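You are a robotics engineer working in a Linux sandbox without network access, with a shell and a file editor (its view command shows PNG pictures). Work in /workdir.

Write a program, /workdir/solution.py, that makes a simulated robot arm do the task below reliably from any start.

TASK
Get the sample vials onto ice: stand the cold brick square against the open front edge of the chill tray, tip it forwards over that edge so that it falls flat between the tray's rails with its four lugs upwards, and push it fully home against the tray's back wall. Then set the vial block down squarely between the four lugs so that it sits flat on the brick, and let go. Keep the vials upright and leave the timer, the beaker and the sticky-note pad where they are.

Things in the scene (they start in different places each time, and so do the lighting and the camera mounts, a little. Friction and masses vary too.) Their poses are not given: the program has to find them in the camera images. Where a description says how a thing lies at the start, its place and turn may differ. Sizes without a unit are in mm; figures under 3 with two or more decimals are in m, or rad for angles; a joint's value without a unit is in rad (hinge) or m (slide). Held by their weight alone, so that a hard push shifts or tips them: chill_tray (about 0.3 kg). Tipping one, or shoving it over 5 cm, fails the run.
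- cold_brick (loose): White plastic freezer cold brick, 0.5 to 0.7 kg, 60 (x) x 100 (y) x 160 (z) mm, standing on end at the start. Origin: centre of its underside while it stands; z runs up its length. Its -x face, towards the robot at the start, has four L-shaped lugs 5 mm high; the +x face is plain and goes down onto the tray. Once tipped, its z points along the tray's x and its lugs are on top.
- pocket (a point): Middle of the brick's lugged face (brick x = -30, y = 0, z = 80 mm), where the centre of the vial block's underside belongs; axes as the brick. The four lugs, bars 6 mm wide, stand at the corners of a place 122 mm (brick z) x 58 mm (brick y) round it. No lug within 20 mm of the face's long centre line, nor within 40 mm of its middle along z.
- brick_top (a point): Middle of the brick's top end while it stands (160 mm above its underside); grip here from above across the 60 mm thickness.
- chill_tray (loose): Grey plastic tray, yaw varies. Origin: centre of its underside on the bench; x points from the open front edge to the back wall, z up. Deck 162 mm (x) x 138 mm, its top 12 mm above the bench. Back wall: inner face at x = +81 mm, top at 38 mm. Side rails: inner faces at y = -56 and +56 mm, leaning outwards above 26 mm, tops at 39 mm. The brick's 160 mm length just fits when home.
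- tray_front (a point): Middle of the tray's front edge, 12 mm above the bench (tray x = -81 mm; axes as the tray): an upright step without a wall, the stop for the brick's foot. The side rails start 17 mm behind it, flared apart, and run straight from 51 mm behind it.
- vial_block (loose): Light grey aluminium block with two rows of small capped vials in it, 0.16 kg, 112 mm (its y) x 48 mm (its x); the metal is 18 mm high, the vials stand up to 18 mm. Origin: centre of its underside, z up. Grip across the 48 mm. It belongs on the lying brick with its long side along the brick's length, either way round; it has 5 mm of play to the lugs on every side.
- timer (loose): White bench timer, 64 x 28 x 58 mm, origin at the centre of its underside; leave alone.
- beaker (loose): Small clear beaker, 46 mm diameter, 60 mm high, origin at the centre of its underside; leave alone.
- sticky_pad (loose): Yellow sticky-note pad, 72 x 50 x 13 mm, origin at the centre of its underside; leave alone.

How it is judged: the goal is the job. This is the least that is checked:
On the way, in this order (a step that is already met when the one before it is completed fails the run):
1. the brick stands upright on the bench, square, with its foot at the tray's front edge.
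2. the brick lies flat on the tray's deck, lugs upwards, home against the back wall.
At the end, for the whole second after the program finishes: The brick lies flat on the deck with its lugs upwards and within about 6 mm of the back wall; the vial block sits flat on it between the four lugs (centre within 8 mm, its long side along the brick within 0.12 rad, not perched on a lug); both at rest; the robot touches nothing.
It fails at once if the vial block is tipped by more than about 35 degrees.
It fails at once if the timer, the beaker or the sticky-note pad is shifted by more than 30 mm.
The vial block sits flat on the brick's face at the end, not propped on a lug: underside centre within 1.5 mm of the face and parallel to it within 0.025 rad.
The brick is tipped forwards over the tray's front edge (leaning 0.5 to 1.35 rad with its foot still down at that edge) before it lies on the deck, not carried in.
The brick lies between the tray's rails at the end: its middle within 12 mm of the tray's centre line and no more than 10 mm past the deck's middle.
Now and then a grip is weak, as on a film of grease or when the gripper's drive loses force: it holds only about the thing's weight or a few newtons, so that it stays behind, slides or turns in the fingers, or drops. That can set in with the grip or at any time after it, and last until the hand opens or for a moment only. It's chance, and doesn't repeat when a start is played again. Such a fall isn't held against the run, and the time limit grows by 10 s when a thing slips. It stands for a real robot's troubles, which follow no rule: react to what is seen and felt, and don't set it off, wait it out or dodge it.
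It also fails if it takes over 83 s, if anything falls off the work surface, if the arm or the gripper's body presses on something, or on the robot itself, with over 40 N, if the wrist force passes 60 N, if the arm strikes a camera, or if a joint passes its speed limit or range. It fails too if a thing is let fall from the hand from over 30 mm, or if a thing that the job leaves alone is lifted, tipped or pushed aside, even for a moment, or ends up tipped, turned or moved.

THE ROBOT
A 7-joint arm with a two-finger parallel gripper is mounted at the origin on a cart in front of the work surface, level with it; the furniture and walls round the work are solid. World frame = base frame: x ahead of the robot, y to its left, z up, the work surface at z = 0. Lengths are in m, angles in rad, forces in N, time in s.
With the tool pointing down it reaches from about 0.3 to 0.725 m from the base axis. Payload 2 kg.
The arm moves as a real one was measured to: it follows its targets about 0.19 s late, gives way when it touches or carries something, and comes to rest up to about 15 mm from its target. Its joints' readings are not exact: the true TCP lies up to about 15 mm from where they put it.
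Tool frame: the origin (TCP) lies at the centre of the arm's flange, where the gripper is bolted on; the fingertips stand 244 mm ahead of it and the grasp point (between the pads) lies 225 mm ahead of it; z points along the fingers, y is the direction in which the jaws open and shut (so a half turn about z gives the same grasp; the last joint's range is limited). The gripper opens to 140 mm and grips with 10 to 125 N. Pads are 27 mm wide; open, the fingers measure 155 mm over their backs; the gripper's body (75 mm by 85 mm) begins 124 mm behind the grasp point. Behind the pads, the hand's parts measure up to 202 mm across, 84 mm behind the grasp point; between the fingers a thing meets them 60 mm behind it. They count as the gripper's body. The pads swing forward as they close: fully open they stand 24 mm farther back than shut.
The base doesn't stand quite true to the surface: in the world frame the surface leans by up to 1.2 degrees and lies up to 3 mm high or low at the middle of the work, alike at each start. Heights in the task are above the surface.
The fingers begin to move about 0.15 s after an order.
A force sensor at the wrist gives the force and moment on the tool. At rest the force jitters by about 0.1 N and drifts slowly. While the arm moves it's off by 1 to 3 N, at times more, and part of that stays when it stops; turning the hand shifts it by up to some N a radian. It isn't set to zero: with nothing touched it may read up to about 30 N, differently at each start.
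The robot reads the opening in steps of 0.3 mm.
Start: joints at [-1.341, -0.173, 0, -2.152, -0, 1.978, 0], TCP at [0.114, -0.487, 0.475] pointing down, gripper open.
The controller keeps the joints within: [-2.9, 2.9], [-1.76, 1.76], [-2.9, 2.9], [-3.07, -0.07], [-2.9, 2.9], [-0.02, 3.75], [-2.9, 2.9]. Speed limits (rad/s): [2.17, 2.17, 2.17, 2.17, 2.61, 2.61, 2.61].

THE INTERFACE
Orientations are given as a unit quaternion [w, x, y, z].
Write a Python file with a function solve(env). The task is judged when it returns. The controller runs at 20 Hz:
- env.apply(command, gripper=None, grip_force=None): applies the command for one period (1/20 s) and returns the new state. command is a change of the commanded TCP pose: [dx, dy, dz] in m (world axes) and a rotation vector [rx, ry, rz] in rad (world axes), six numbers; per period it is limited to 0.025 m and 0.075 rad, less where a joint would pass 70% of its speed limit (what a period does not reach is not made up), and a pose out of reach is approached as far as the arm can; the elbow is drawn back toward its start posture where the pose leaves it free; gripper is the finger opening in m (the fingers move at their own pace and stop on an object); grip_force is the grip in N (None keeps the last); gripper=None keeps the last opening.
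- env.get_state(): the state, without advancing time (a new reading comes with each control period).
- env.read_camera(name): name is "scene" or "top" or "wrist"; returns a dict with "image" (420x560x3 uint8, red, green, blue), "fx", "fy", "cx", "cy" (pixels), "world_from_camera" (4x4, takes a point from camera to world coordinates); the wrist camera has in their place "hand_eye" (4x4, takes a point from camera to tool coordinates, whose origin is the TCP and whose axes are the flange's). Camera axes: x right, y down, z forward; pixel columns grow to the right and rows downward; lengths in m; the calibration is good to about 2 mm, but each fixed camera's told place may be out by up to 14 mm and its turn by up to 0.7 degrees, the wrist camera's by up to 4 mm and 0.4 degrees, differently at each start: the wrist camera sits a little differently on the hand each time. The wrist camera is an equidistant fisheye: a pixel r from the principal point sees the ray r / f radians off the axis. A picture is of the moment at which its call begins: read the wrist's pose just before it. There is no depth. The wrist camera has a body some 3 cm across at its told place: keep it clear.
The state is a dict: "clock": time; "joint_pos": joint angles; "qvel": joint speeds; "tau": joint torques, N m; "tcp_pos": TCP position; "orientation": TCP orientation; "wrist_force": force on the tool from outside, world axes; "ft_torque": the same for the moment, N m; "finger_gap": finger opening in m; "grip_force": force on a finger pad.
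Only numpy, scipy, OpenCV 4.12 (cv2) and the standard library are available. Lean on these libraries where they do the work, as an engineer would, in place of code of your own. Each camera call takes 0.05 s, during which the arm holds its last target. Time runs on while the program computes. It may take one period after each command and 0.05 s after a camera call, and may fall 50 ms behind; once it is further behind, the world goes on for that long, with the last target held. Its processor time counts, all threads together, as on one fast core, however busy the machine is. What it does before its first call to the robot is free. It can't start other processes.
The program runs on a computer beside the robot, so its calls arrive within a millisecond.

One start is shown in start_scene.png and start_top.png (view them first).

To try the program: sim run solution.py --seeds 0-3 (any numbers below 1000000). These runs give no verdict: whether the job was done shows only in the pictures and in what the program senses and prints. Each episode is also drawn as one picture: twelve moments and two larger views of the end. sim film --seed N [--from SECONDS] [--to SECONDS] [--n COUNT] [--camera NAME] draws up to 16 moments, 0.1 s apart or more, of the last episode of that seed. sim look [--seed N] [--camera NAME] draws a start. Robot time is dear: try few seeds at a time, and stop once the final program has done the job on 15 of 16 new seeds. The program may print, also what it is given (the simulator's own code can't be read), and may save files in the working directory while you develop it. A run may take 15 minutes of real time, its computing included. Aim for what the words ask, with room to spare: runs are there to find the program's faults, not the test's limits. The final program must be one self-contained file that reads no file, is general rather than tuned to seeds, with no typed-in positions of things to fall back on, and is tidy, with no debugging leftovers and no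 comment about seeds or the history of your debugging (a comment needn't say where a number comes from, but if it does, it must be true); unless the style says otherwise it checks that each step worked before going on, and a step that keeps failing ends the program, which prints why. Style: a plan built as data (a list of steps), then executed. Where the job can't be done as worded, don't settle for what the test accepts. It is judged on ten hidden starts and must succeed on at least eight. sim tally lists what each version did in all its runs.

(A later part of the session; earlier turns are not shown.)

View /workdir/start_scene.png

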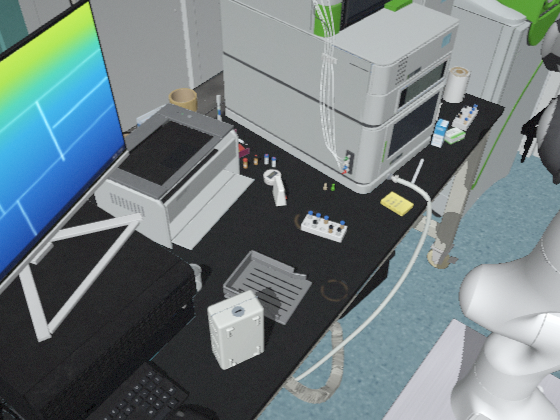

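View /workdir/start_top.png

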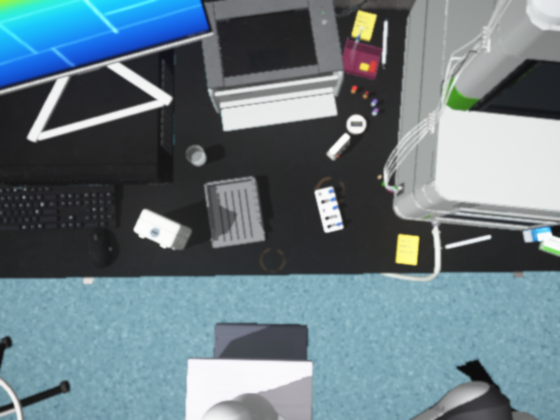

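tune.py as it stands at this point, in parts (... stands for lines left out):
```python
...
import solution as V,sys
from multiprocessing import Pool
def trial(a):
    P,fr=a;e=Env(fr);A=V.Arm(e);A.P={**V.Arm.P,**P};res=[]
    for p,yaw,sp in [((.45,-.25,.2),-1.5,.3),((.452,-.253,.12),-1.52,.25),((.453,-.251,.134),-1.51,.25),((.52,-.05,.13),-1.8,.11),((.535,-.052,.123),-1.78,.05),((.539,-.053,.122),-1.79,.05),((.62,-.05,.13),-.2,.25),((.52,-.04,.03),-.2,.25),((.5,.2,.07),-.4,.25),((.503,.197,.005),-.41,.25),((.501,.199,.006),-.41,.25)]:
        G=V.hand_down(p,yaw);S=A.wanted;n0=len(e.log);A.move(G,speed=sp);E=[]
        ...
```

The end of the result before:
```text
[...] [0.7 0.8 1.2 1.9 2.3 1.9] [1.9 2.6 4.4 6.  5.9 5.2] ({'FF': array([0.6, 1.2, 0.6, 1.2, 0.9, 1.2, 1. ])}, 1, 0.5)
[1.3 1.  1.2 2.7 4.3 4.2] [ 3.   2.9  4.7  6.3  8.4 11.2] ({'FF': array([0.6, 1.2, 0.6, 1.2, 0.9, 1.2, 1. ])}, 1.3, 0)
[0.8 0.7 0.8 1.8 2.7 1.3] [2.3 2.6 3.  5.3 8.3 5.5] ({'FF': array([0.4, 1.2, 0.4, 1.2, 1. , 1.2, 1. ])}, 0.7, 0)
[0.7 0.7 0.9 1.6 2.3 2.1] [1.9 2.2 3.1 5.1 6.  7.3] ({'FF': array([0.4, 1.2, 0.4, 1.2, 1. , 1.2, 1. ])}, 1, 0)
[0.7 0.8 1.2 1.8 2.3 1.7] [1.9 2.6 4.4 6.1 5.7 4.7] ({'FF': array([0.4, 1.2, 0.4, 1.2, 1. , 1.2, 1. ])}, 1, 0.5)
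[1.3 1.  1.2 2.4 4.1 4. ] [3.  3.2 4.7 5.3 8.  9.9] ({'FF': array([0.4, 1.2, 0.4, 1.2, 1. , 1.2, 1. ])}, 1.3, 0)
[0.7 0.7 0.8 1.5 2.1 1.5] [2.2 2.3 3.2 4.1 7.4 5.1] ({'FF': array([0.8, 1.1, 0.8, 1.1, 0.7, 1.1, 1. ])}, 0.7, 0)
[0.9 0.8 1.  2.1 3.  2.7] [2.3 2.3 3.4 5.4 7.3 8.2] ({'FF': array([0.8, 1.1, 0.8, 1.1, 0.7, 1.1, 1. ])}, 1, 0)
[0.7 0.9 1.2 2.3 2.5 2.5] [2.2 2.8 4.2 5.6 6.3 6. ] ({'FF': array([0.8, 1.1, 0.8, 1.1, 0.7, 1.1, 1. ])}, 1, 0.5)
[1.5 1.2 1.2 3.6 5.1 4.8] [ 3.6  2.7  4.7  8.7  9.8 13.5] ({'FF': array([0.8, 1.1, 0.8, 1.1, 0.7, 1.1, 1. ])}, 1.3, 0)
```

```bash
cd /workdir; python3 - <<'E'
s=open('src/b_arm.py').read()
s=s.replace("        if yielding:\n","        error -= self.DAMP * (jacobian(self.state['joint_pos']) @ self.state['qvel'] - pose_error(self.history[0] @ to_flange, self.history[1] @ to_flange) / PERIOD)\n        if yielding:\n").replace("    FF = 1.2","    FF = 1.2\n    DAMP = 0.0\n    TMIN = 0.2").replace("np.sqrt(stations[-1]), 0.2)","np.sqrt(stations[-1]), self.TMIN)")
open('src/b_arm.py','w').write(s)
s=open('tune.py').read()
s=s.replace("e=Env(fr);A=V.Arm(e);A.P={**V.Arm.P,**P}","e=Env(fr,dl=.3);A=V.Arm(e);A.__dict__.update(P)")
open('tune.py','w').write(s)
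E
sh build.sh; python3 tune.py "[{},dict(TMIN=.6),dict(TMIN=.6,DAMP=.05),dict(TMIN=.6,DAMP=.1),dict(TMIN=.6,DAMP=.2),dict(TMIN=.6,DAMP=.1,FF=np.array([.7,1.2,.7,1.2,1,1.2,1.1])),dict(TMIN=.6,FF=np.array([.7,1.2,.7,1.2,1,1.2,1.1]))]"
```

```text
overshoot, offpath, err@.4, err@.8, max err late, yaw@.8, tilt@.8
{} 
  mean [1.6 2.5 1.4 1.  1.2 1.5 2.3] max [3.9 5.5 3.2 2.  2.3 6.2 5.7] e.8 by fr [0.9 0.9 1.2 1.1]
{'TMIN': 0.6} 
  mean [1.4 2.4 1.3 1.  1.2 1.7 2.3] max [3.9 5.5 3.2 2.  2.3 5.6 5. ] e.8 by fr [0.9 0.8 1.2 1. ]
{'TMIN': 0.6, 'DAMP': 0.05} 
  mean [1.1 2.5 1.  1.  1.  2.  2.5] max [3.6 5.4 2.3 2.1 2.6 6.3 5.3] e.8 by fr [0.7 1.  1.2 1.2]
{'TMIN': 0.6, 'DAMP': 0.1} 
  mean [0.9 2.5 1.1 0.9 1.  1.9 2.5] max [3.4 5.8 3.  2.4 2.2 6.4 5.1] e.8 by fr [0.6 0.8 1.2 1.1]
{'TMIN': 0.6, 'DAMP': 0.2} 
  mean [0.6 2.5 1.2 1.2 1.4 2.  2.9] max [2.9 6.  3.  2.7 2.8 6.2 5.3] e.8 by fr [1.2 1.  1.4 1.1]
{'TMIN': 0.6, 'DAMP': 0.1, 'FF': array([0.7, 1.2, 0.7, 1.2, 1. , 1.2, 1.1])} 
  mean [0.9 2.4 1.1 1.  1.  2.  2.8] max [3.4 5.8 2.6 2.4 2.4 7.6 5.8] e.8 by fr [0.5 0.9 1.3 1.1]
{'TMIN': 0.6, 'FF': array([0.7, 1.2, 0.7, 1.2, 1. , 1.2, 1.1])} 
  mean [1.4 2.3 1.3 1.  1.  2.  2.6] max [3.8 5.1 2.8 2.4 2.  7.2 5.4] e.8 by fr [0.7 0.9 1.3 1. ]
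```

```bash
cd /workdir; cat > cal2.py <<'E'
from dbg import *
import solution as V
from solution import *
np.set_printoptions(precision=1,suppress=True,linewidth=200)
Rs=[pickle.load(open(f,'rb')) for f in sorted(glob.glob('data/run_*.pkl'))]
for s,w,tr in Rs[1]['ticks']:
    if 28.9<s['clock']<29.9: print('%.2f'%s['clock'],((tcp(s)@V.pose(V.tip_reach(s['finger_gap'])*V.Z))[:3,3]*1e3).round(1),s['wrist_force'].round(1),s['finger_gap'])
def caps(r,top,h):
    C=np.vstack([marks_on_dark_disc((x,y,top),r,10) for x,y in product((-.013,.013),np.arange(-2,3)*.022)])
    def m(e):
        c=C.copy();c[((e-c[:,:3])*c[:,6:]).sum(1)<0,2]-=h;return c
    return m
TL=(.02,.02,.01,1e-3,1e-3,.1)
for r,top,h in((.0053,.036,0),(.0053,.036,.004),(.005,.036,.004),(.005,.036,.006),(.005,.037,.004)):
    print(r,top,h)
    for R in Rs:
      for l in R['looks']:
        if [f[0] for f in l['fits']]==['block_model'] and l['t']<36:
            v=View(l['shot'],l['pose'],[Box(*b) for b in l['bl']]);g=l['fits'][0][1];g=pose(g[:3,3],(-.01,-.005,0))@flat_pose((0,0,0),heading(g[:3,0]))
            o=v.fit(block_outline_model,g,TL);c=v.fit(caps(r,top,h),g,TL);c2=v.fit(caps(r,top,h),g,IN_HAND)
            print('  %.1f'%l['t'],o.pose[:3,3]*1e3,offsets(o.pose,c.pose)[[0,1,2,5]]*1e3,round(c.support,2),offsets(o.pose,c2.pose)*1e3)
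for R in Rs:
    l=R['looks'][2];print(R['ticks'][8][0]['finger_gap'],R['ticks'][11][0]['finger_gap'])
    for g in(.05,.0505,.051):
        f=View(l['shot'],l['pose']).locate(pads_model(g),[np.eye(4)],10,(.003,)*3+(.004,)*3);print(g,show(f.pose),f.support)
E
python3 cal2.py
```

```text
28.93 [ 516.5 -215.1    8. ] [-14.7  -1.   -4.7] 0.073944
28.98 [ 516.2 -215.1    4.5] [-14.4  -1.5  -5.7] 0.073944
29.03 [ 514.9 -214.6    1.8] [-14.9  -1.2  -5.4] 0.073944
29.08 [ 514.3 -214.2    0.5] [-14.8  -1.7   1.4] 0.073944
29.13 [ 514.6 -214.2    0.9] [-14.3  -1.3  -5. ] 0.073944
29.18 [ 514.8 -214.2    1.2] [-14.3  -1.4  -4.9] 0.073944
29.23 [ 515.1 -214.1    1.6] [-14.7  -1.6  -5.2] 0.073944
29.28 [ 515.3 -214.1    1.9] [-14.6  -1.9  -5.2] 0.073944
29.33 [ 515.4 -214.2    2.2] [-14.4  -1.9  -5.3] 0.073944
29.43 [ 515.5 -214.5    2.4] [-14.7  -1.6  -5.3] 0.073944
29.48 [ 515.4 -214.6    2.4] [-14.5  -1.6  -5.3] 0.073944
29.53 [ 515.4 -214.6    2.4] [-14.6  -1.8  -5.1] 0.073944
29.58 [ 515.5 -214.5    2.4] [-14.9  -1.9  -5.5] 0.073944
29.63 [ 515.5 -214.4    2.4] [-14.7  -1.4  -5.5] 0.073944
29.68 [ 515.6 -214.2    0.9] [-14.6  -1.9  -5.6] 0.064148
29.73 [ 515.9 -216.3    0.5] [-14.1   0.8  -4.9] 0.051823999999999995
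29.78 [ 516.6 -217.5    1.3] [-12.   -3.2  -4.2] 0.046135999999999996
29.83 [ 516.7 -217.7    1.5] [-14.5  -2.5  -6.8] 0.046135999999999996
29.88 [ 516.5 -217.     1.2] [-14.3  -2.6  -5.9] 0.046135999999999996
0.0053 0.036 0
  31.8 [491.9 221.8  -0.7] [-0.2  0.5 -0.5  1.6] 0.69 [ -0.1  -0.9  -0.3 -38.   -2.1   0.5]
  33.7 [491.1 223.   -1.1] [-0.2  0.8  2.6  3.2] 0.57 [ -0.3  -0.2   1.8 -23.    2.1   3.3]
  35.1 [491.1 223.1  -0.9] [-0.2  0.9  2.8  2.3] 0.59 [ -0.3   0.    2.1 -20.    1.6   2.5]
  28.1 [ 515.5 -214.8   -5.3] [0.1 0.9 1.9 0.3] 0.68 [-1.5  1.6  1.5 20.4 44.9 -0. ]
  29.4 [ 515.  -213.3   -5. ] [0.1 0.9 3.6 1.8] 0.59 [  0.3   0.4   3.2 -12.8  -4.6   2.3]
  30.5 [ 518.3 -213.8    6.4] [0.  1.2 3.9 0.3] 0.6 [  0.5   0.4   3.3 -16.9 -14.8   0.9]
0.0053 0.036 0.004
  31.8 [491.9 221.8  -0.7] [-0.2  0.5  2.2  3.9] 0.78 [ -0.1  -0.8   1.1 -34.1  -2.4   2.1]
  33.7 [491.1 223.   -1.1] [-0.2  0.6  2.2  3.4] 0.71 [-0.4  0.3  2.  -6.9  5.5  3.3]
  35.1 [491.1 223.1  -0.9] [-0.3  0.6  2.2  2.7] 0.72 [-0.2  0.3  2.  -7.9 -0.3  2.7]
  28.1 [ 515.5 -214.8   -5.3] [0.1 0.8 3.6 0.4] 0.76 [-0.6  0.5  3.2 -8.8 18.5 -0.1]
  29.4 [ 515.  -213.3   -5. ] [0.  0.7 2.9 2.3] 0.7 [-0.3  0.9  3.1  5.6 11.1  1.7]
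  30.5 [ 518.3 -213.8    6.4] [0.  0.9 3.2 1.9] 0.71 [-0.2  1.1  3.2  3.4  6.9  1.7]
0.005 0.036 0.004
  31.8 [491.9 221.8  -0.7] [-0.2  0.6  2.7  2.8] 0.77 [-1.   1.   2.9  7.6 21.8  2.7]
  33.7 [491.1 223.   -1.1] [-0.2  0.8  3.3  4.2] 0.65 [-0.3  1.9  3.5 28.3  0.2  2.6]
  35.1 [491.1 223.1  -0.9] [-0.3  0.9  3.4  2. ] 0.65 [ 0.   2.   3.9 27.1 -8.4  1.5]
  28.1 [ 515.5 -214.8   -5.3] [0.1 1.  4.4 1.2] 0.75 [ 0.1  2.3  5.5 33.8  3.5  0.1]
  29.4 [ 515.  -213.3   -5. ] [0.1 1.  4.5 3. ] 0.6 [-0.   2.7  5.1 42.9  4.1  1.1]
  30.5 [ 518.3 -213.8    6.4] [0.1 1.2 4.6 2.2] 0.63 [  0.6   2.7   5.3  38.8 -17.1   0.1]
0.005 0.036 0.006
  31.8 [491.9 221.8  -0.7] [-0.2  0.6  3.6  3.8] 0.77 [ -0.4   0.2   3.1 -11.9   5.    3. ]
  33.7 [491.1 223.   -1.1] [-0.3  0.7  3.4  3.6] 0.7 [-0.5  1.   3.6  7.2  6.3  3.3]
  35.1 [491.1 223.1  -0.9] [-0.3  0.7  3.4  2. ] 0.7 [-0.3  1.1  3.8  7.6  0.1  1.9]
  28.1 [ 515.5 -214.8   -5.3] [0.1 0.9 5.  0.5] 0.75 [0.  1.3 5.5 7.7 2.9 0.3]
  29.4 [ 515.  -213.3   -5. ] [0.1 0.7 4.2 2.5] 0.69 [-0.4  1.6  5.  20.3 13.9  1.7]
  30.5 [ 518.3 -213.8    6.4] [0.  1.  4.4 1.8] 0.72 [-0.   1.8  5.1 17.2  2.1  1.5]
0.005 0.037 0.004
  31.8 [491.9 221.8  -0.7] [-0.2  0.7  1.7  2.9] 0.76 [-0.9  0.9  1.9  6.9 18.5  2.7]
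  33.7 [491.1 223.   -1.1] [-0.2  0.8  2.3  4.1] 0.65 [-0.3  1.9  2.6 28.4  0.6  2.6]
  35.1 [491.1 223.1  -0.9] [-0.3  0.9  2.4  2.1] 0.65 [ 0.   2.   2.9 27.2 -7.9  1.5]
  28.1 [ 515.5 -214.8   -5.3] [0.1 0.9 3.4 1.2] 0.75 [ 0.1  2.3  4.5 33.1  2.5  0.1]
  29.4 [ 515.  -213.3   -5. ] [0.1 1.  3.5 2.8] 0.6 [-0.1  2.7  4.1 43.1  4.4  1. ]
  30.5 [ 518.3 -213.8    6.4] [0.1 1.2 3.6 1.9] 0.62 [  0.6   2.8   4.3  38.9 -15.7   0.2]
0.049928 0.049928
0.05 [ 1.  -2.2 -4.1] [-0.  0.  0.] 0.9272727272727272
0.0505 [ 1.6 -2.1 -2.4] [-0. -0.  0.] 0.9272727272727272
0.051 [ 2.1 -2.  -0.9] [-0.  0.  0.] 0.9818181818181818
0.049928 0.049928
0.05 [-2.1 -1.3 -0.6] [-0.  0. -0.] 0.990909090909091
0.0505 [-1.7 -1.3  1. ] [-0.  0. -0.] 0.990909090909091
0.051 [-1.2 -1.2  2.6] [-0.  0. -0.] 1.0
```

```bash
cd /workdir; python3 - <<'E'
s=open('src/a_vision.py').read()
s=s.replace("CAP_RADIUS = 0.0053","CAP_RADIUS, CAP_HEIGHT = 0.0053, 0.004\nBRICK_ROUNDING, BLOCK_ROUNDING = 0.0075, 0.002")
s=s.replace("box_outline(low, high, 0.006, eye)","box_outline(low, high, BRICK_ROUNDING, eye)")
a=s.index("def block_outline_model");b=s.index("def tray_model")
s=s[:a]+'''CAP_RIMS = np.vstack([marks_on_dark_disc((x, y, VIAL_TOP), CAP_RADIUS, 10)
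                      for x, y in product((-0.013, 0.013), np.arange(-2, 3) * 0.022)])


def vials_model(eye):
    """A cap for every hole of the block; the marks of the empty holes simply find no edge."""
    marks = CAP_RIMS.copy()
    faces_eye = ((eye - marks[:, :3]) * marks[:, 6:]).sum(1) < 0
    marks[faces_eye, 2] -= CAP_HEIGHT
    return marks


def block_model(eye):
    outline = box_outline(BLOCK_SIZE * (-0.5, -0.5, 0), BLOCK_SIZE * (0.5, 0.5, 1), BLOCK_ROUNDING, eye, 0.004)
    return np.vstack([outline, vials_model(eye)])


'''+s[b:]
s=s.replace("MAX_GAP = 0.140","MAX_GAP, GAP_READS_SHORT = 0.140, 0.0007").replace("pad_boxes(np.eye(4), gap):","pad_boxes(np.eye(4), gap + GAP_READS_SHORT):")
a=s.index("ON_SURFACE =");b=s.index("class View")
s=s[:a]+'''# How far a fit may stray from its guess: shifts and turns, in the world's axes.
ON_BENCH = (0.02, 0.02, 0.01, 0.012, 0.012, 0.1)
ON_KNOWN_SURFACE = (0.02, 0.02, 0.0007, 0.002, 0.002, 0.1)
LEVEL = (0.02, 0.02, 1e-4, 1e-3, 1e-3, 0.1)
CAMERA_MOUNT = (0.003, 0.003, 0.003, 0.004, 0.004, 0.004)
FREE = (0.02, 0.02, 0.02, 0.1, 0.1, 0.1)


'''+s[b:]
open('src/a_vision.py','w').write(s)

s=open('src/b_arm.py').read()
a=s.index("    def tick");b=s.index("        shift /= max")
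s=s[:a]+'''    def tick(self, wanted, yielding=False):
        """One control period. While `yielding`, errors in height are left alone."""
        self.read()
        due, due_next, last, goal = (frame @ HAND_TO_FLANGE
                                     for frame in (self.history[0], self.history[1], self.wanted, wanted))
        self.wanted = wanted
        self.history.append(wanted)

        jac = jacobian(self.state["joint_pos"])
        speed_error = pose_error(due, due_next) / PERIOD - jac @ self.state["qvel"]
        error = pose_error(self.flange, due) + self.DAMPING_TIME * speed_error
        if yielding:
            error[2] = 0.0
        if np.allclose(due, goal):
            self.trim += self.TRIM_GAIN * PERIOD * np.clip(error, -0.003, 0.003)
            self.trim = np.clip(self.trim, -self.TRIM_LIMIT, self.TRIM_LIMIT)
        else:
            self.trim *= 1 - PERIOD

        joint_speeds = np.linalg.pinv(jac) @ (pose_error(last, goal) / PERIOD + self.ERROR_GAIN * error)
        torques = JOINT_FRICTION * np.tanh(joint_speeds / self.CREEP_SPEED) + self.load * jac[2]
        stretch = jac @ np.linalg.solve(JOINT_STIFFNESS + jac.T @ FLANGE_STIFFNESS @ jac, torques)
        shift, turn = np.split(pose_error(self.commanded, displaced(goal, stretch + self.trim)), 2)
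'''+s[b:]
s=s.replace("    CREEP_SPEED = 0.02\n    FF = 1.2\n    DAMP = 0.0\n    TMIN = 0.2\n","    DAMPING_TIME, CREEP_SPEED = 0.1, 0.02\n").replace("self.TMIN","0.6")
s=s.replace("[0.8, 1.0, 0.8, 0.8, 0.9, 0.8, 0.35]","[0.8, 1.2, 0.8, 0.95, 1.0, 0.95, 0.4]")
s=s.replace("FLANGE_TO_HAND = pose(FINGER_LENGTH * Z)","FLANGE_TO_HAND, HAND_TO_FLANGE = pose(FINGER_LENGTH * Z), pose(-FINGER_LENGTH * Z)")
s=s.replace("""            if alarm():
                return False""","""            if alarm():
                self.stay()
                return False""")
a=s.index("    def settle");b=s.index("    def lower_until")
s=s[:a]+'''    def settle(self, tolerance=0.004, seconds=1.2):
        """Wait until the hand has stayed where it is wanted for a moment, or the time is up."""
        misses = deque([np.inf] * 4, maxlen=4)
        for _ in range(round(seconds / PERIOD)):
            self.tick(self.wanted)
            error = self.error_to(self.wanted)
            misses.append(max(np.linalg.norm(error[:3]), 0.12 * abs(error[5])))
            if max(misses) < tolerance:
                break

'''+s[b:]
s=s.replace('''        """Stop pressing: take the present place as the wanted one."""
        self.wanted = shifted(self.wanted, -self.error_to(self.wanted)[:3])
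''','''        """Stop moving or pressing: take the present pose as the wanted one."""
        self.wanted = self.hand
''')
open('src/b_arm.py','w').write(s)
E
cat > src/c_job.py <<'E'


# ---------------------------------------------------------------- the job

Cargo = namedtuple("Cargo", "name width opening grip_force weight")

BRICK = Cargo("brick", BRICK_SIZE[0], opening=0.100, grip_force=70.0, weight=5.9)
BLOCK = Cargo("vial block", BLOCK_SIZE[0], opening=0.074, grip_force=40.0, weight=1.6)
BRICK_GRIP_DEPTH, BRICK_CARRY_HEIGHT, BLOCK_TIP_HEIGHT = 0.040, 0.014, 0.005
TIPPING_OPENING, PUSHING_OPENING, CALIBRATION_OPENING = 0.120, 0.060, 0.050
ABOVE_STANDING_BRICK, ABOVE_VIALS = 0.205, 0.135

# In the tray's frame: the brick standing against the front edge, and lying home.
BRICK_AT_EDGE = pose((-TRAY_HALF_LENGTH - BRICK_SIZE[0] / 2, 0, 0))
BRICK_HOME = pose((TRAY_HALF_LENGTH - BRICK_SIZE[2], 0, DECK_HEIGHT + BRICK_SIZE[0] / 2), np.pi / 2 * Y)
# In the brick's frame: the middle of the lugged face, with x along the brick and z out of the face.
POCKET = pose((-BRICK_SIZE[0] / 2, 0, BRICK_SIZE[2] / 2), -np.pi / 2 * Y)
POCKET_PLAY = 0.005


def fingertips_at(frame, gap):
    """The hand pose that puts the tips of the fingers, `gap` apart, at the frame's origin,
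    pointing down its z with the jaws along its y."""
    return frame @ POINTING_DOWN @ pose((FINGER_LENGTH - tip_reach(gap)) * Z)


def offsets(nominal, actual):
    """The shift (3) and turn (3) from one pose to another, in the axes of the first."""
    return pose_error(np.eye(4), relative(nominal, actual))


def laid_on(surface, frame):
    """The frame put down flat on the surface's xy plane."""
    local = relative(surface, frame)
    return surface @ flat_pose((*local[:2, 3], 0), heading(local[:3, 0]))


def turned(frame, yaws):
    return [frame @ flat_pose((0, 0, 0), yaw) for yaw in yaws]


def see(view, name, model, guesses, radius, spread=ON_BENCH, blockers=(), support=0.5):
    fit = view.locate(model, guesses, radius, spread, blockers)
    require(fit.support > support, f"the {name} is not seen where it should be")
    return fit.pose


class Job:
    """The steps of the task, and the latest poses of the tray, the brick and the block."""

    def __init__(self, env):
        self.env, self.arm = env, Arm(env)
        self.hand_eye = None
        self.tray = self.brick = self.block = None
        self.hand_on_brick_yaw = None
        self.rough_brick = None
        self.cargo = self.in_hand = self.picked_from = None
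        self.empty_hand_force = None

    # ---- looking

    def look(self):
        self.arm.read()
        flange = self.arm.flange
        return View(self.env.read_camera("wrist"), flange @ self.hand_eye, hand_boxes(flange, self.arm.gap))

    def see_tray(self, view, radius):
        self.tray = see(view, "tray", tray_model, [self.tray], radius, blockers=[brick_body(self.brick)])

    def see_lying_brick(self, view, radius, blockers=()):
        """Fit the brick as lying flat on the deck; one that lies otherwise does not fit."""
        face = laid_on(self.tray @ BRICK_HOME @ POCKET, self.brick @ POCKET)
        self.brick = see(view, "lying brick", brick_model, [face @ np.linalg.inv(POCKET)], radius,
                         ON_KNOWN_SURFACE, blockers)

    def survey(self):
        """Find the things in the fixed pictures, and the wrist camera's true place from the pads."""
        top, scene = (View(shot, shot["world_from_camera"]) for shot in map(self.env.read_camera, ("top", "scene")))
        found = {"tray": find_roughly(top, scene, tray_model, (0.166, 0.136), 0.02),
                 BRICK.name: find_roughly(top, scene, brick_model, BRICK_SIZE[:2], BRICK_SIZE[2]),
                 BLOCK.name: find_roughly(top, scene, block_model, BLOCK_SIZE[:2], BLOCK_SIZE[2])}
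        for name, fit in found.items():
            require(fit.support > 0.25, f"the {name} is not found in the fixed cameras' pictures")
        self.tray, self.brick, self.block = (fit.pose for fit in found.values())
        self.rough_brick = self.brick
        self.hand_on_brick_yaw = np.copysign(np.pi / 2, relative(self.tray, self.brick)[1, 3])

        self.arm.set_fingers(CALIBRATION_OPENING)
        shot = self.env.read_camera("wrist")
        pads = View(shot, shot["hand_eye"]).locate(pads_model(self.arm.gap), [np.eye(4)], 10, CAMERA_MOUNT)
        self.hand_eye = relative(pads.pose, shot["hand_eye"]) if pads.support > 0.4 else shot["hand_eye"]

    # ---- gripping and carrying

    def rise(self, height):
        wanted = self.arm.wanted
        self.arm.move(shifted(wanted, max(self.tray[2, 3] + height - wanted[2, 3], 0) * Z))

    def grip(self, cargo, thing):
        arm = self.arm
        self.cargo, self.picked_from, self.empty_hand_force = cargo, thing, arm.force
        self.in_hand = relative(arm.hand, thing)
        arm.set_fingers(0.0, cargo.grip_force)
        require(self.fingers_on_cargo(), f"the fingers closed to {arm.gap * 1000:.0f} mm on the {cargo.name}")
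        # Closing centres the thing between the pads and squares it to them.
        turn = Rotation.from_matrix(self.in_hand[:3, :3])
        self.in_hand[:3, :3] = np.round(turn.as_matrix())
        self.in_hand[:3, 3] = relative(arm.hand, thing)[:3, 3] * (1, 0, 1)
        arm.load = cargo.weight

    def fingers_on_cargo(self):
        """Whether the gap matches the cargo's width, allowing for the give of the pads."""
        return self.cargo is not None and -0.005 < self.arm.gap - self.cargo.width < 0.001

    def felt_weight(self):
        return (self.empty_hand_force - self.arm.force)[2]

    def holding(self, goal):
        """The hand pose that brings the cargo to `goal`."""
        return goal @ np.linalg.inv(self.in_hand)

    def see_cargo(self, view):
        """The cargo's pose, which must still be about the same in the fingers."""
        name = self.cargo.name
        require(self.fingers_on_cargo(), f"the {name} has left the fingers")
        expected = self.arm.hand @ self.in_hand
        model = brick_model if self.cargo is BRICK else vials_model
        seen = see(view, f"carried {name}", model, [expected], 4, FREE, support=0.35)
        moved = offsets(expected, seen)
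        require(np.linalg.norm(moved[:3]) < 0.005 and np.linalg.norm(moved[3:]) < 0.08,
                f"the {name} has slipped in the fingers")
        steady = view.fit(model, expected, IN_FINGERS).pose
        self.in_hand = relative(self.arm.hand, steady)
        return steady

    def carry(self, goal, speed):
        """Move the cargo to the goal, stopping to look whenever the grip feels wrong."""
        arm = self.arm

        def grip_is_weak():
            return arm.state["grip_force"] < 0.3 * self.cargo.grip_force

        def grip_feels_wrong():
            return weight - self.felt_weight() > 3.0 or grip_is_weak() or not self.fingers_on_cargo()

        for _ in range(4):
            weight = self.felt_weight()
            if arm.move(self.holding(goal), speed=speed, alarm=grip_feels_wrong):
                return
            require(self.fingers_on_cargo(), f"the {self.cargo.name} has left the fingers")
            require(not grip_is_weak(), "the grip has lost its force")
            self.see_cargo(self.look())
        raise StepFailed("the grip keeps feeling wrong")

    def release(self, opening):
        self.cargo, self.arm.load = None, 0.0
        self.arm.set_fingers(opening)

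    # ---- the brick

    def brick_grasp(self, depth):
        """Hand pose with the fingertips `depth` below the brick's top and the camera on the tray's side."""
        return fingertips_at(self.brick @ flat_pose((BRICK_SIZE[2] - depth) * Z, self.hand_on_brick_yaw), BRICK.width)

    def find_brick(self):
        self.arm.opening = BRICK.opening
        self.arm.move(self.brick_grasp(BRICK_SIZE[2] - ABOVE_STANDING_BRICK), speed=0.28)
        self.arm.settle()
        guesses = turned(self.brick, np.linspace(-0.3, 0.3, 7))
        self.brick = see(self.look(), "standing brick", brick_model, guesses, 50, support=0.6)
        if self.rough_brick is not None:
            # The top camera's error is nearly the same for everything on the bench.
            shift = (self.brick - self.rough_brick)[:3, 3]
            self.tray, self.block, self.rough_brick = shifted(self.tray, shift), shifted(self.block, shift), None

    def grip_brick(self):
        for _ in range(3):
            self.arm.move(self.brick_grasp(BRICK_GRIP_DEPTH), speed=0.1)
            self.arm.settle(0.0015)
            self.brick = see(self.look(), "standing brick", brick_model, [self.brick], 6)
            if np.linalg.norm(self.arm.error_to(self.brick_grasp(BRICK_GRIP_DEPTH))[:2]) < 0.002:
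                break
        self.grip(BRICK, self.brick)

    def lift_brick(self):
        self.arm.move(self.holding(shifted(self.brick, BRICK_CARRY_HEIGHT * Z)))
        self.arm.settle(0.003)
        self.arm.hold(0.2)
        require(self.felt_weight() > 3.0, "the brick did not come up with the hand")
        self.arm.load = self.felt_weight()
        self.brick = self.see_cargo(self.look())

    def brick_before_tray(self, gap, height, sideways=0.0):
        return self.tray @ pose((-gap, sideways, height)) @ BRICK_AT_EDGE

    def carry_brick(self):
        """Bring the brick, just above the bench and round the tray's corner, in front of the tray."""
        gap, clear = 0.018, TRAY_HALF_WIDTH + BRICK_SIZE[1] / 2 + 0.025
        ahead, sideways = offsets(self.tray @ BRICK_AT_EDGE, self.brick)[:2]
        if ahead > -gap + 0.005:
            aside = np.copysign(clear, sideways) if ahead > 0.01 else sideways
            self.carry(self.brick_before_tray(gap, BRICK_CARRY_HEIGHT, aside), speed=0.08)
        self.carry(self.brick_before_tray(gap, BRICK_CARRY_HEIGHT), speed=0.08)

    def stand_brick(self):
        arm = self.arm
        for gap, height, radius in ((0.008, 0.006, 20), (0.0015, 0.004, 6)):
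            arm.settle(0.002)
            view = self.look()
            self.brick = self.see_cargo(view)
            self.see_tray(view, radius)
            self.carry(self.brick_before_tray(gap, height), speed=0.03)
        arm.settle(0.001)
        require(arm.lower_until(0.6 * arm.load, 0.03, 0.02), "the brick did not meet the bench")
        self.brick = arm.hand @ self.in_hand
        self.release(TIPPING_OPENING)
        view = self.look()
        self.brick = see(view, "standing brick", brick_model, [self.brick], 8)
        self.see_tray(view, 6)
        off = offsets(self.tray @ BRICK_AT_EDGE, self.brick)
        require(abs(off[0]) < 0.006 and abs(off[1]) < 0.004 and abs(off[5]) < 0.035,
                "the brick does not stand square at the tray's edge")

    def let_go_of_brick(self):
        """Recovery: leave the brick standing where it is and rise clear of it."""
        arm = self.arm
        if self.cargo:
            arm.load = 0.0
            arm.hold(0.2)
            if self.fingers_on_cargo() and self.felt_weight() > 2.0:
                arm.load = self.felt_weight()
                arm.lower_until(0.7 * arm.load, 0.04, 0.03)
            self.brick = laid_on(self.picked_from, arm.hand @ self.in_hand)
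        self.release(TIPPING_OPENING)
        self.rise(ABOVE_STANDING_BRICK)

    def tip_brick(self):
        """Push high on the lugged face with the inside of one open finger, along the arc of that
        spot about the foot's front edge, until the brick is past its balance and falls."""
        thickness, _, length = BRICK_SIZE
        spot = np.array([-thickness, 0, length - 0.014])
        foot_edge = self.brick @ pose(thickness / 2 * X)

        def pushing(lean, clearance=0.0):
            place = transform(pose(rotvec=lean * Y), spot) + (TIPPING_OPENING / 2 - clearance) * X
            return fingertips_at(foot_edge @ flat_pose(place, self.hand_on_brick_yaw), TIPPING_OPENING)

        self.arm.move(pushing(0, clearance=0.006))
        self.arm.move(*map(pushing, np.linspace(0, 0.6, 7)), speed=0.045)
        self.arm.hold(0.6)
        self.brick = self.tray @ pose(-0.025 * X) @ BRICK_HOME
        self.inspect_tray(30)

    def inspect_tray(self, radius):
        """Look down on the tray and the brick that lies in it, with the jaws across the tray."""
        self.arm.opening = MAX_GAP
        self.arm.move(fingertips_at(self.tray @ pose((0.0, 0, ABOVE_VIALS)), MAX_GAP))
        self.arm.settle()
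        view = self.look()
        self.see_lying_brick(view, radius)
        self.see_tray(view, radius)
        self.see_lying_brick(view, 2)

    def brick_from_home(self):
        return offsets(self.tray @ BRICK_HOME @ POCKET, self.brick @ POCKET)

    def push_brick_home(self):
        """Push the brick's foot with the sides of both fingers, a little farther than it can go."""
        arm = self.arm
        short = -self.brick_from_home()[0]

        def pushing(travel, height):
            foot = BRICK_HOME[0, 3] - short - PAD_HALF_WIDTH
            return fingertips_at(self.tray @ pose((foot + travel, 0, height)), PUSHING_OPENING)

        arm.opening = PUSHING_OPENING
        arm.move(pushing(-0.018, 0.10))
        arm.move(pushing(-0.015, 0.028))
        arm.settle(0.003)
        free = arm.force
        arm.move(pushing(short + 0.005, 0.028), speed=0.03, alarm=lambda: np.linalg.norm(arm.force - free) > 12)
        arm.hold(0.6)
        arm.move(pushing(short - 0.015, 0.032))
        arm.move(pushing(short - 0.015, 0.10))
        self.brick = shifted(self.brick, short * self.tray[:3, 0])
        self.inspect_tray(20)
        off = self.brick_from_home()
        require(off[0] > -0.0025, f"the brick is {-off[0] * 1000:.0f} mm short of the back wall")
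        require(abs(off[1]) < 0.009, "the brick does not lie between the rails")

    # ---- the vial block

    def block_grasp(self, height):
        """Hand pose across the block's middle, with the camera on the robot's side."""
        turn = np.copysign(np.pi / 2, self.block[:3, 1] @ self.tray[:3, 0])
        return fingertips_at(self.block @ flat_pose(height * Z, turn), BLOCK.width)

    def block_over_pocket(self, height):
        pocket = self.brick @ POCKET
        return pocket @ flat_pose(height * Z, -np.copysign(np.pi / 2, self.block[:3, 1] @ pocket[:3, 0]))

    def block_is_over_brick(self):
        return (np.abs(offsets(self.brick @ POCKET, self.block)[:2]) < BRICK_SIZE[[2, 1]] / 2).all()

    def block_model(self):
        """The block's light outline does not show against the white brick."""
        return vials_model if self.block_is_over_brick() else block_model

    def find_block(self):
        self.arm.opening = MAX_GAP
        self.arm.move(self.block_grasp(ABOVE_VIALS + self.tray[2, 3] - self.block[2, 3]))
        self.arm.settle()
        rests = [laid_on(surface, self.block) for surface in (self.tray, self.brick @ POCKET)]
        guesses = [guess for rest in rests for guess in turned(rest, np.linspace(-0.6, 0.6, 13))]
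        view = self.look()
        self.block = max((view.search(vials_model, guess, 50) for guess in guesses), key=lambda fit: fit.support).pose
        self.block = see(view, BLOCK.name, self.block_model(), [self.block], 4, support=0.4)

    def grip_block(self):
        arm = self.arm
        arm.opening = BLOCK.opening
        for height in (0.04, BLOCK_TIP_HEIGHT, BLOCK_TIP_HEIGHT):
            arm.move(self.block_grasp(height), speed=0.1)
            arm.settle(0.0015)
            self.block = see(self.look(), BLOCK.name, self.block_model(), [self.block], 8, support=0.4)
            if np.linalg.norm(arm.error_to(self.block_grasp(BLOCK_TIP_HEIGHT))[:3]) < 0.002:
                break
        self.grip(BLOCK, self.block)

    def carry_block(self):
        over = self.block_over_pocket(LUG_HEIGHT + 0.015)
        for height in (0.012, max((over - self.block)[2, 3], 0.015)):
            self.carry(shifted(self.picked_from, height * Z), speed=0.1)
            self.arm.settle()
            self.see_cargo(self.look())
        self.carry(over, speed=0.13)

    def seat_block(self):
        arm = self.arm
        for _ in range(4):
            arm.settle(0.001)
            view = self.look()
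            self.block = self.see_cargo(view)
            self.see_lying_brick(view, 8, [block_body(self.block)])
            goal = self.block_over_pocket(LUG_HEIGHT + 0.003)
            if self.corner_miss() < 0.0015 and abs((goal - self.block)[2, 3]) < 0.004:
                break
            self.carry(goal, speed=0.03)
        require(arm.lower_until(2.5, 0.03, 0.015), "the vial block did not meet the brick")
        self.block = arm.hand @ self.in_hand
        self.release(BLOCK.opening)
        self.rise(ABOVE_VIALS)

    def corner_miss(self):
        """How far, along or across the brick, the block's worst corner is from its place."""
        corners = np.array(list(product((-0.5, 0.5), (-0.5, 0.5), [0]))) * BLOCK_SIZE
        return np.abs(transform(relative(self.block_over_pocket(0), self.block), corners) - corners)[:, :2].max()

    def let_go_of_block(self):
        """Recovery: set the block down in the pocket or where it came from, whichever is nearer,
        unless it has dropped already; then rise clear of it."""
        arm = self.arm
        if self.fingers_on_cargo():
            here = arm.hand @ self.in_hand
            rest = min(self.picked_from, self.block_over_pocket(0), key=lambda frame: np.linalg.norm((frame - here)[:2, 3]))
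            for height in (max((here - rest)[2, 3], 0), 0.015):
                if self.fingers_on_cargo() and height <= (here - rest)[2, 3]:
                    arm.move(self.holding(shifted(rest, height * Z)), speed=0.15, alarm=lambda: not self.fingers_on_cargo())
            if self.fingers_on_cargo():
                arm.settle(0.002, seconds=0.5)
                arm.lower_until(2.5, 0.035, 0.025)
        if self.cargo:
            self.block = laid_on(self.tray, arm.hand @ self.in_hand)
        self.release(BLOCK.opening)
        self.rise(ABOVE_VIALS)

    def check_result(self):
        self.arm.set_fingers(MAX_GAP)
        self.arm.settle()
        view = self.look()
        self.see_lying_brick(view, 6)
        self.see_tray(view, 6)
        self.block = see(view, BLOCK.name, vials_model, [laid_on(self.brick @ POCKET, self.block)], 10,
                         ON_KNOWN_SURFACE, support=0.4)
        require(self.corner_miss() < POCKET_PLAY, "the vial block does not sit between the lugs")


# When a step fails its recovery runs, and the plan goes on from the step named by `resume`.
Step = namedtuple("Step", "name action recovery resume")

PLAN = [
    Step("survey", Job.survey, None, "survey"),
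    Step("find the brick", Job.find_brick, None, "find the brick"),
    Step("grip the brick", Job.grip_brick, Job.let_go_of_brick, "find the brick"),
    Step("lift the brick", Job.lift_brick, Job.let_go_of_brick, "find the brick"),
    Step("carry the brick", Job.carry_brick, Job.let_go_of_brick, "find the brick"),
    Step("stand the brick at the edge", Job.stand_brick, Job.let_go_of_brick, "find the brick"),
    Step("tip the brick", Job.tip_brick, None, None),
    Step("push the brick home", Job.push_brick_home, None, "push the brick home"),
    Step("find the block", Job.find_block, None, "find the block"),
    Step("grip the block", Job.grip_block, Job.let_go_of_block, "find the block"),
    Step("carry the block", Job.carry_block, Job.let_go_of_block, "find the block"),
    Step("seat the block", Job.seat_block, Job.let_go_of_block, "find the block"),
    Step("check the result", Job.check_result, None, "find the block"),
]
MAX_FAILURES = 3


def solve(env):
    job, failures, index = Job(env), Counter(), 0
    names = [step.name for step in PLAN]
    while index < len(PLAN):
        step = PLAN[index]
        try:
            step.action(job)
            index += 1
        except StepFailed as complaint:
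            failures[step.name] += 1
            print(f"{job.arm.state['clock']:.1f} s: '{step.name}' failed: {complaint}")
            if step.recovery:
                step.recovery(job)
            if step.resume is None or failures[step.name] >= MAX_FAILURES:
                print(f"Giving up at '{step.name}': {complaint}")
                return
            index = names.index(step.resume)
    print(f"Done after {job.arm.state['clock']:.1f} s.")
E
sed -i 's/^FREE = /IN_FINGERS = (0.003, 0.003, 0.002, 0.005, 0.005, 0.01)\nFREE = /' src/a_vision.py
sh build.sh; sim run dev.py --seeds 1,6; for f in $(ls -t data/run*.pkl|head -2); do cat ${f%pkl}txt; done; python3 plot.py $f 0 50
```

View /workdir/pics/b.png

```text
seed 1: ran (47.95 s, 0.7 s of it while the program computed)
  peaks (forces smoothed over 0.04 s; joint_speed as a share of its limit): {'wrist_N': 9.5, 'joint_speed': 0.5}
  printed:
    Done after 46.5 s.
    data/run_216490278.pkl
     16.8   edge off [-1.3 -1.5 -0.8 -0.6  1.   1.4]
     22.4   home off [-25.2  -1.4  -0.7   0.    0.5  -1.4]
     29.9   home off [-0.  -1.  -0.4  0.   0.1 -1.2]
     45.8   pocket off [-0.1 -2.1  1.4 -3.4 -1.1 -4.5]
     46.5   pocket off [ 0.1 -2.3  0.3 -0.1  0.1 -1.4]
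seed 6: ran (44.54 s, 0.64 s of it while the program computed)
  peaks (forces smoothed over 0.04 s; joint_speed as a share of its limit): {'wrist_N': 7.0, 'joint_speed': 0.49}
  printed:
    Done after 43.1 s.
    data/run_216486523.pkl
     14.9   edge off [-2.9  1.9 -0.9 -5.4  1.1 -0.8]
     20.5   home off [-29.3   2.4  -0.4  -0.    0.1   1.1]
     28.2   home off [-0.5  2.5 -0.4 -0.  -0.1  2. ]
     42.4   pocket off [ 0.7  2.5  1.1  4.8 -0.8 -3.2]
     43.1   pocket off [ 0.8  2.4  0.3  0.2 -0.1 -6.3]
seed 1 drawn, picture: /workdir/pics/film_13_1.png
seed 6 drawn, picture: /workdir/pics/film_13_6.png
2 run
  0.0 survey
  1.1    model        [ 1.1  1.7 -1.4] [-0.4  0.6  1.2] sup 0.96  d=[ 1.1  1.7 -1.4]
  1.0 find the brick
  4.0    brick_model  [ 559.9 -194.2    0.1] [-10.7   0.2 301.6] sup 0.95  d=[ 14.6 -29.4   0.1]
  3.9 grip the brick
  6.4    brick_model  [ 560.7 -191.6   -0. ] [-11.9  -8.6 304.4] sup 0.95  d=[ 0.8  2.6 -0.1]
  7.7    brick_model  [ 560.5 -191.6    0. ] [-12.2  -7.1 303.5] sup 0.95  d=[-0.3  0.   0.1]
  8.1   gap 58.5 inhand [ -0.6   0.  116.6]
  8.1 lift the brick
  9.2    brick_model  [ 560.1 -192.4   12.9] [-15.5  -3.5 309.7] sup 0.95  d=[-0.5  0.3  0.4]
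  9.2 carry the brick
 12.8 stand the brick at the edge
 13.0    brick_model  [428.5   8.8  13.1] [-0.9  4.7 21.2] sup 0.91  d=[-0.2 -0.1  0. ]
 13.0    tray_model   [562.5  14.6   2.9] [-8.2 -1.8  7.9] sup 0.94  d=[5.1 4.3 2.8]
 13.9    brick_model  [442.7  13.7   7. ] [-4.6 -0.3  7.3] sup 0.77  d=[ 0.1  0.1 -0.2]
 13.9    tray_model   [562.4  15.    3. ] [-8.4 -4.   8.6] sup 0.94  d=[-0.   0.4  0.1]
 16.8    brick_model  [451.2  13.3   1.3] [-6.  -6.   4.9] sup 0.74  d=[-1.  -0.4 -0.7]
 16.8    tray_model   [563.5  15.2   2.9] [-5.3 -7.   3.5] sup 0.98  d=[ 1.1  0.2 -0.2]
 16.8   edge off [-1.3 -1.5 -0.8 -0.6  1.   1.4]
 16.8 tip the brick
 22.4    brick_model  [468.1  13.   42.5] [  -5.1 1565.1   -3.1] sup 0.98  d=[ 8.9 -2.1 -1.7]
 22.4    tray_model   [572.9  14.2   1. ] [ -6.1 -11.5   2.5] sup 0.97  d=[ 9.4 -1.  -1.9]
 22.4    brick_model  [468.2  12.9  41.2] [  -5.6 1559.8   -3.9] sup 0.99  d=[-0.  -0.1 -0.6]
 22.4   home off [-25.2  -1.4  -0.7   0.    0.5  -1.4]
 22.4 push the brick home
 30.0    brick_model  [497.5  13.5  41.6] [  -6.2 1559.4   -3.4] sup 0.96  d=[ 4.   0.5 -0.5]
 30.0    tray_model   [577.2  14.4   0.7] [ -6.2 -14.7   3.3] sup 1.00  d=[ 4.2  0.1 -0.2]
 30.0    brick_model  [497.6  13.4  41.1] [  -6.5 1556.2   -3.2] sup 0.97  d=[-0.  -0.1 -0.4]
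 29.9   home off [-0.  -1.  -0.4  0.   0.1 -1.2]
 29.9 find the block
 31.6    block_model  [566.3 154.4   1.1] [ -17.9  -12.1 1303.6] sup 0.84  d=[-0.   0.9  1.4]
 31.5 grip the block
 34.2    block_model  [564.6 156.7   1.4] [ -17.5  -13.3 1307.3] sup 0.82  d=[-1.7  2.3  0.4]
 36.1    block_model  [563.8 157.4   1.4] [ -15.5  -13.1 1308. ] sup 0.80  d=[-0.8  0.7 -0. ]
 38.0    block_model  [563.9 157.5   1.4] [ -15.2  -13.8 1308. ] sup 0.79  d=[0.1 0.  0. ]
 38.4   gap 45.8 inhand [0.7 0.  3.4]
 38.4 carry the block
 39.2    vials_model  [563.6 156.9  14.6] [ -12.1   -5.9 1311.1] sup 0.73  d=[-0.6 -0.2  2. ]
 40.5    vials_model  [566.4 156.8  93.8] [ -14.8  -11.5 1306.6] sup 0.72  d=[-0.4  0.   0.4]
 41.8 seat the block
 42.7    vials_model  [577.   14.   91.9] [ -11.    -5.5 1572.8] sup 0.72  d=[-0.2  0.2  0.3]
 42.7    brick_model  [497.2  13.8  41.2] [  -7.8 1556.1   -1.9] sup 0.98  d=[-0.3  0.3 -0.3]
 43.6    vials_model  [576.6  14.6  80.7] [  -5.3   -2.8 1572.9] sup 0.71  d=[-0.4  0.2  0.2]
 43.6    brick_model  [497.1  13.9  41.2] [  -9.9 1556.1    0.2] sup 0.98  d=[-0.1  0.1 -0.4]
 45.8   pocket off [-0.1 -2.1  1.4 -3.4 -1.1 -4.5]
 45.8 check the result
 46.6    brick_model  [498.   12.7  41. ] [  -5.9 1556.4   -3.7] sup 0.98  d=[ 0.9 -1.2 -0.6]
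 46.6    tray_model   [577.5  13.6   0.7] [ -6.2 -18.4   2.2] sup 1.00  d=[ 0.4 -0.8 -0. ]
 46.6    vials_model  [579.8  13.1  72.5] [ -16.3   -6.5 1570.8] sup 0.71  d=[ 1.1 -1.4  0.4]
 46.5   pocket off [ 0.1 -2.3  0.3 -0.1  0.1 -1.4]
  0.0 survey
  1.1    model        [-0.  -2.3 -2.9] [-1.  -0.   0.6] sup 0.93  d=[-0.  -2.3 -2.9]
  1.0 find the brick
  4.6    brick_model  [467.3 263.3   3.2] [   0.3   -7.  -163.7] sup 0.95  d=[13.5  1.1  3.2]
  4.5 grip the brick
  6.5    brick_model  [466.3 264.4   3.8] [   2.4  -14.1 -160.9] sup 0.95  d=[-1.   1.2  0.7]
  7.8    brick_model  [465.9 264.7   3.9] [   3.4  -11.7 -161.7] sup 0.95  d=[-0.4  0.2  0.1]
  8.2   gap 58.1 inhand [  0.4  -0.  116.6]
  8.2 lift the brick
  9.3    brick_model  [466.4 264.1  17.4] [   4.9   -8.1 -160. ] sup 0.97  d=[-1.3  0.2  0.2]
  9.2 carry the brick
 11.7 stand the brick at the edge
 11.9    brick_model  [492.4  74.9  16.6] [  1.1   1.7 -63.5] sup 0.88  d=[-0.1  0.1 -0.2]
 11.9    tray_model   [618.5  64.9   4.8] [  1.5  -2.1 -63.2] sup 0.86  d=[-1.6 -2.2  1.6]
 12.8    brick_model  [500.1  71.4   9.3] [ -2.3  -3.5 -68.5] sup 0.79  d=[-0.1 -0.  -0.2]
 12.8    tray_model   [618.4  65.1   4.5] [  1.5  -3.4 -64.1] sup 0.85  d=[-0.1  0.2 -0.3]
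 14.9    brick_model  [506.8  73.6   2.5] [ -2.7  -6.1 -58.4] sup 0.71  d=[-1.   1.3 -0.3]
 14.9    tray_model   [620.4  65.1   4.2] [  2.7  -7.3 -57.6] sup 0.85  d=[ 2.   0.  -0.3]
 14.9   edge off [-2.9  1.9 -0.9 -5.4  1.1 -0.8]
 14.9 tip the brick
 20.6    brick_model  [519.   70.7  44.1] [  45.3 1564.1  -41. ] sup 0.78  d=[ 2.7 -0.4 -1.3]
 20.6    tray_model   [627.6  62.4   2.1] [ -1.8 -12.  -56.4] sup 0.94  d=[ 7.2 -2.8 -2.1]
 20.6    brick_model  [519.1  70.9  42.4] [  42.  1558.5  -44.8] sup 0.91  d=[-0.1  0.4 -0.4]
 20.5   home off [-29.3   2.4  -0.4  -0.    0.1   1.1]
 20.5 push the brick home
 28.3    brick_model  [553.2  69.9  42.7] [  43.1 1558.3  -45.9] sup 0.95  d=[ 4.8  0.6 -0.5]
 28.3    tray_model   [633.1  62.9   1.9] [ -1.  -14.9 -58.9] sup 0.93  d=[ 5.4  0.5 -0.3]
 28.3    brick_model  [553.3  69.9  42.3] [  43.8 1555.4  -45.4] sup 0.96  d=[-0.   0.  -0.4]
 28.2   home off [-0.5  2.5 -0.4 -0.  -0.1  2. ]
 28.2 find the block
 30.4    block_model  [ 476.6 -162.1    2. ] [    5.7   -16.7 -1218. ] sup 0.85  d=[0.7 1.1 2.1]
 30.4 grip the block
 32.3    block_model  [ 476.1 -159.1    1. ] [    4.4   -17.3 -1213.7] sup 0.83  d=[-0.4  3.  -1. ]
 33.3    block_model  [ 475.9 -158.1    1.2] [    4.4   -16.3 -1213.1] sup 0.82  d=[-0.2  1.   0.2]
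 33.7   gap 45.8 inhand [-0.7 -0.   3.1]
 33.7 carry the block
 34.5    vials_model  [ 477.2 -157.7   14.3] [   -6.7   -17.7 -1207.5] sup 0.70  d=[ 0.2 -0.1  1.7]
 35.8    vials_model  [ 477.5 -158.    94.3] [   -6.2   -17.8 -1210.6] sup 0.69  d=[-0.4 -0.4  0.5]
 37.9 seat the block
 39.1    vials_model  [632.4  64.4  92.9] [   -4.1   -14.1 -1626.7] sup 0.69  d=[-0.5 -0.4  0.2]
 39.1    brick_model  [552.9  70.6  42.1] [  45.2 1555.6  -46.8] sup 0.90  d=[-0.4  0.7 -0.5]
 40.2    vials_model  [631.9  65.2  81.8] [   -4.3    -8.3 -1630.9] sup 0.71  d=[-0.5 -0.2  0.3]
 40.2    brick_model  [552.7  70.7  42.2] [  43.8 1555.6  -45.4] sup 0.90  d=[-0.2  0.1 -0.5]
 42.4   pocket off [ 0.7  2.5  1.1  4.8 -0.8 -3.2]
 42.4 check the result
 43.2    brick_model  [553.7  69.2  42.4] [  43.1 1555.4  -44.7] sup 0.91  d=[ 1.  -1.4 -0.3]
 43.2    tray_model   [633.4  62.3   1.7] [ -0.6 -18.7 -58.9] sup 0.93  d=[ 0.4 -0.6 -0.2]
 43.2    vials_model  [635.5  63.8  73.9] [   11.2   -12.8 -1633.1] sup 0.74  d=[ 0.9 -1.5  0.3]
 43.1   pocket off [ 0.8  2.4  0.3  0.2 -0.1 -6.3]
```

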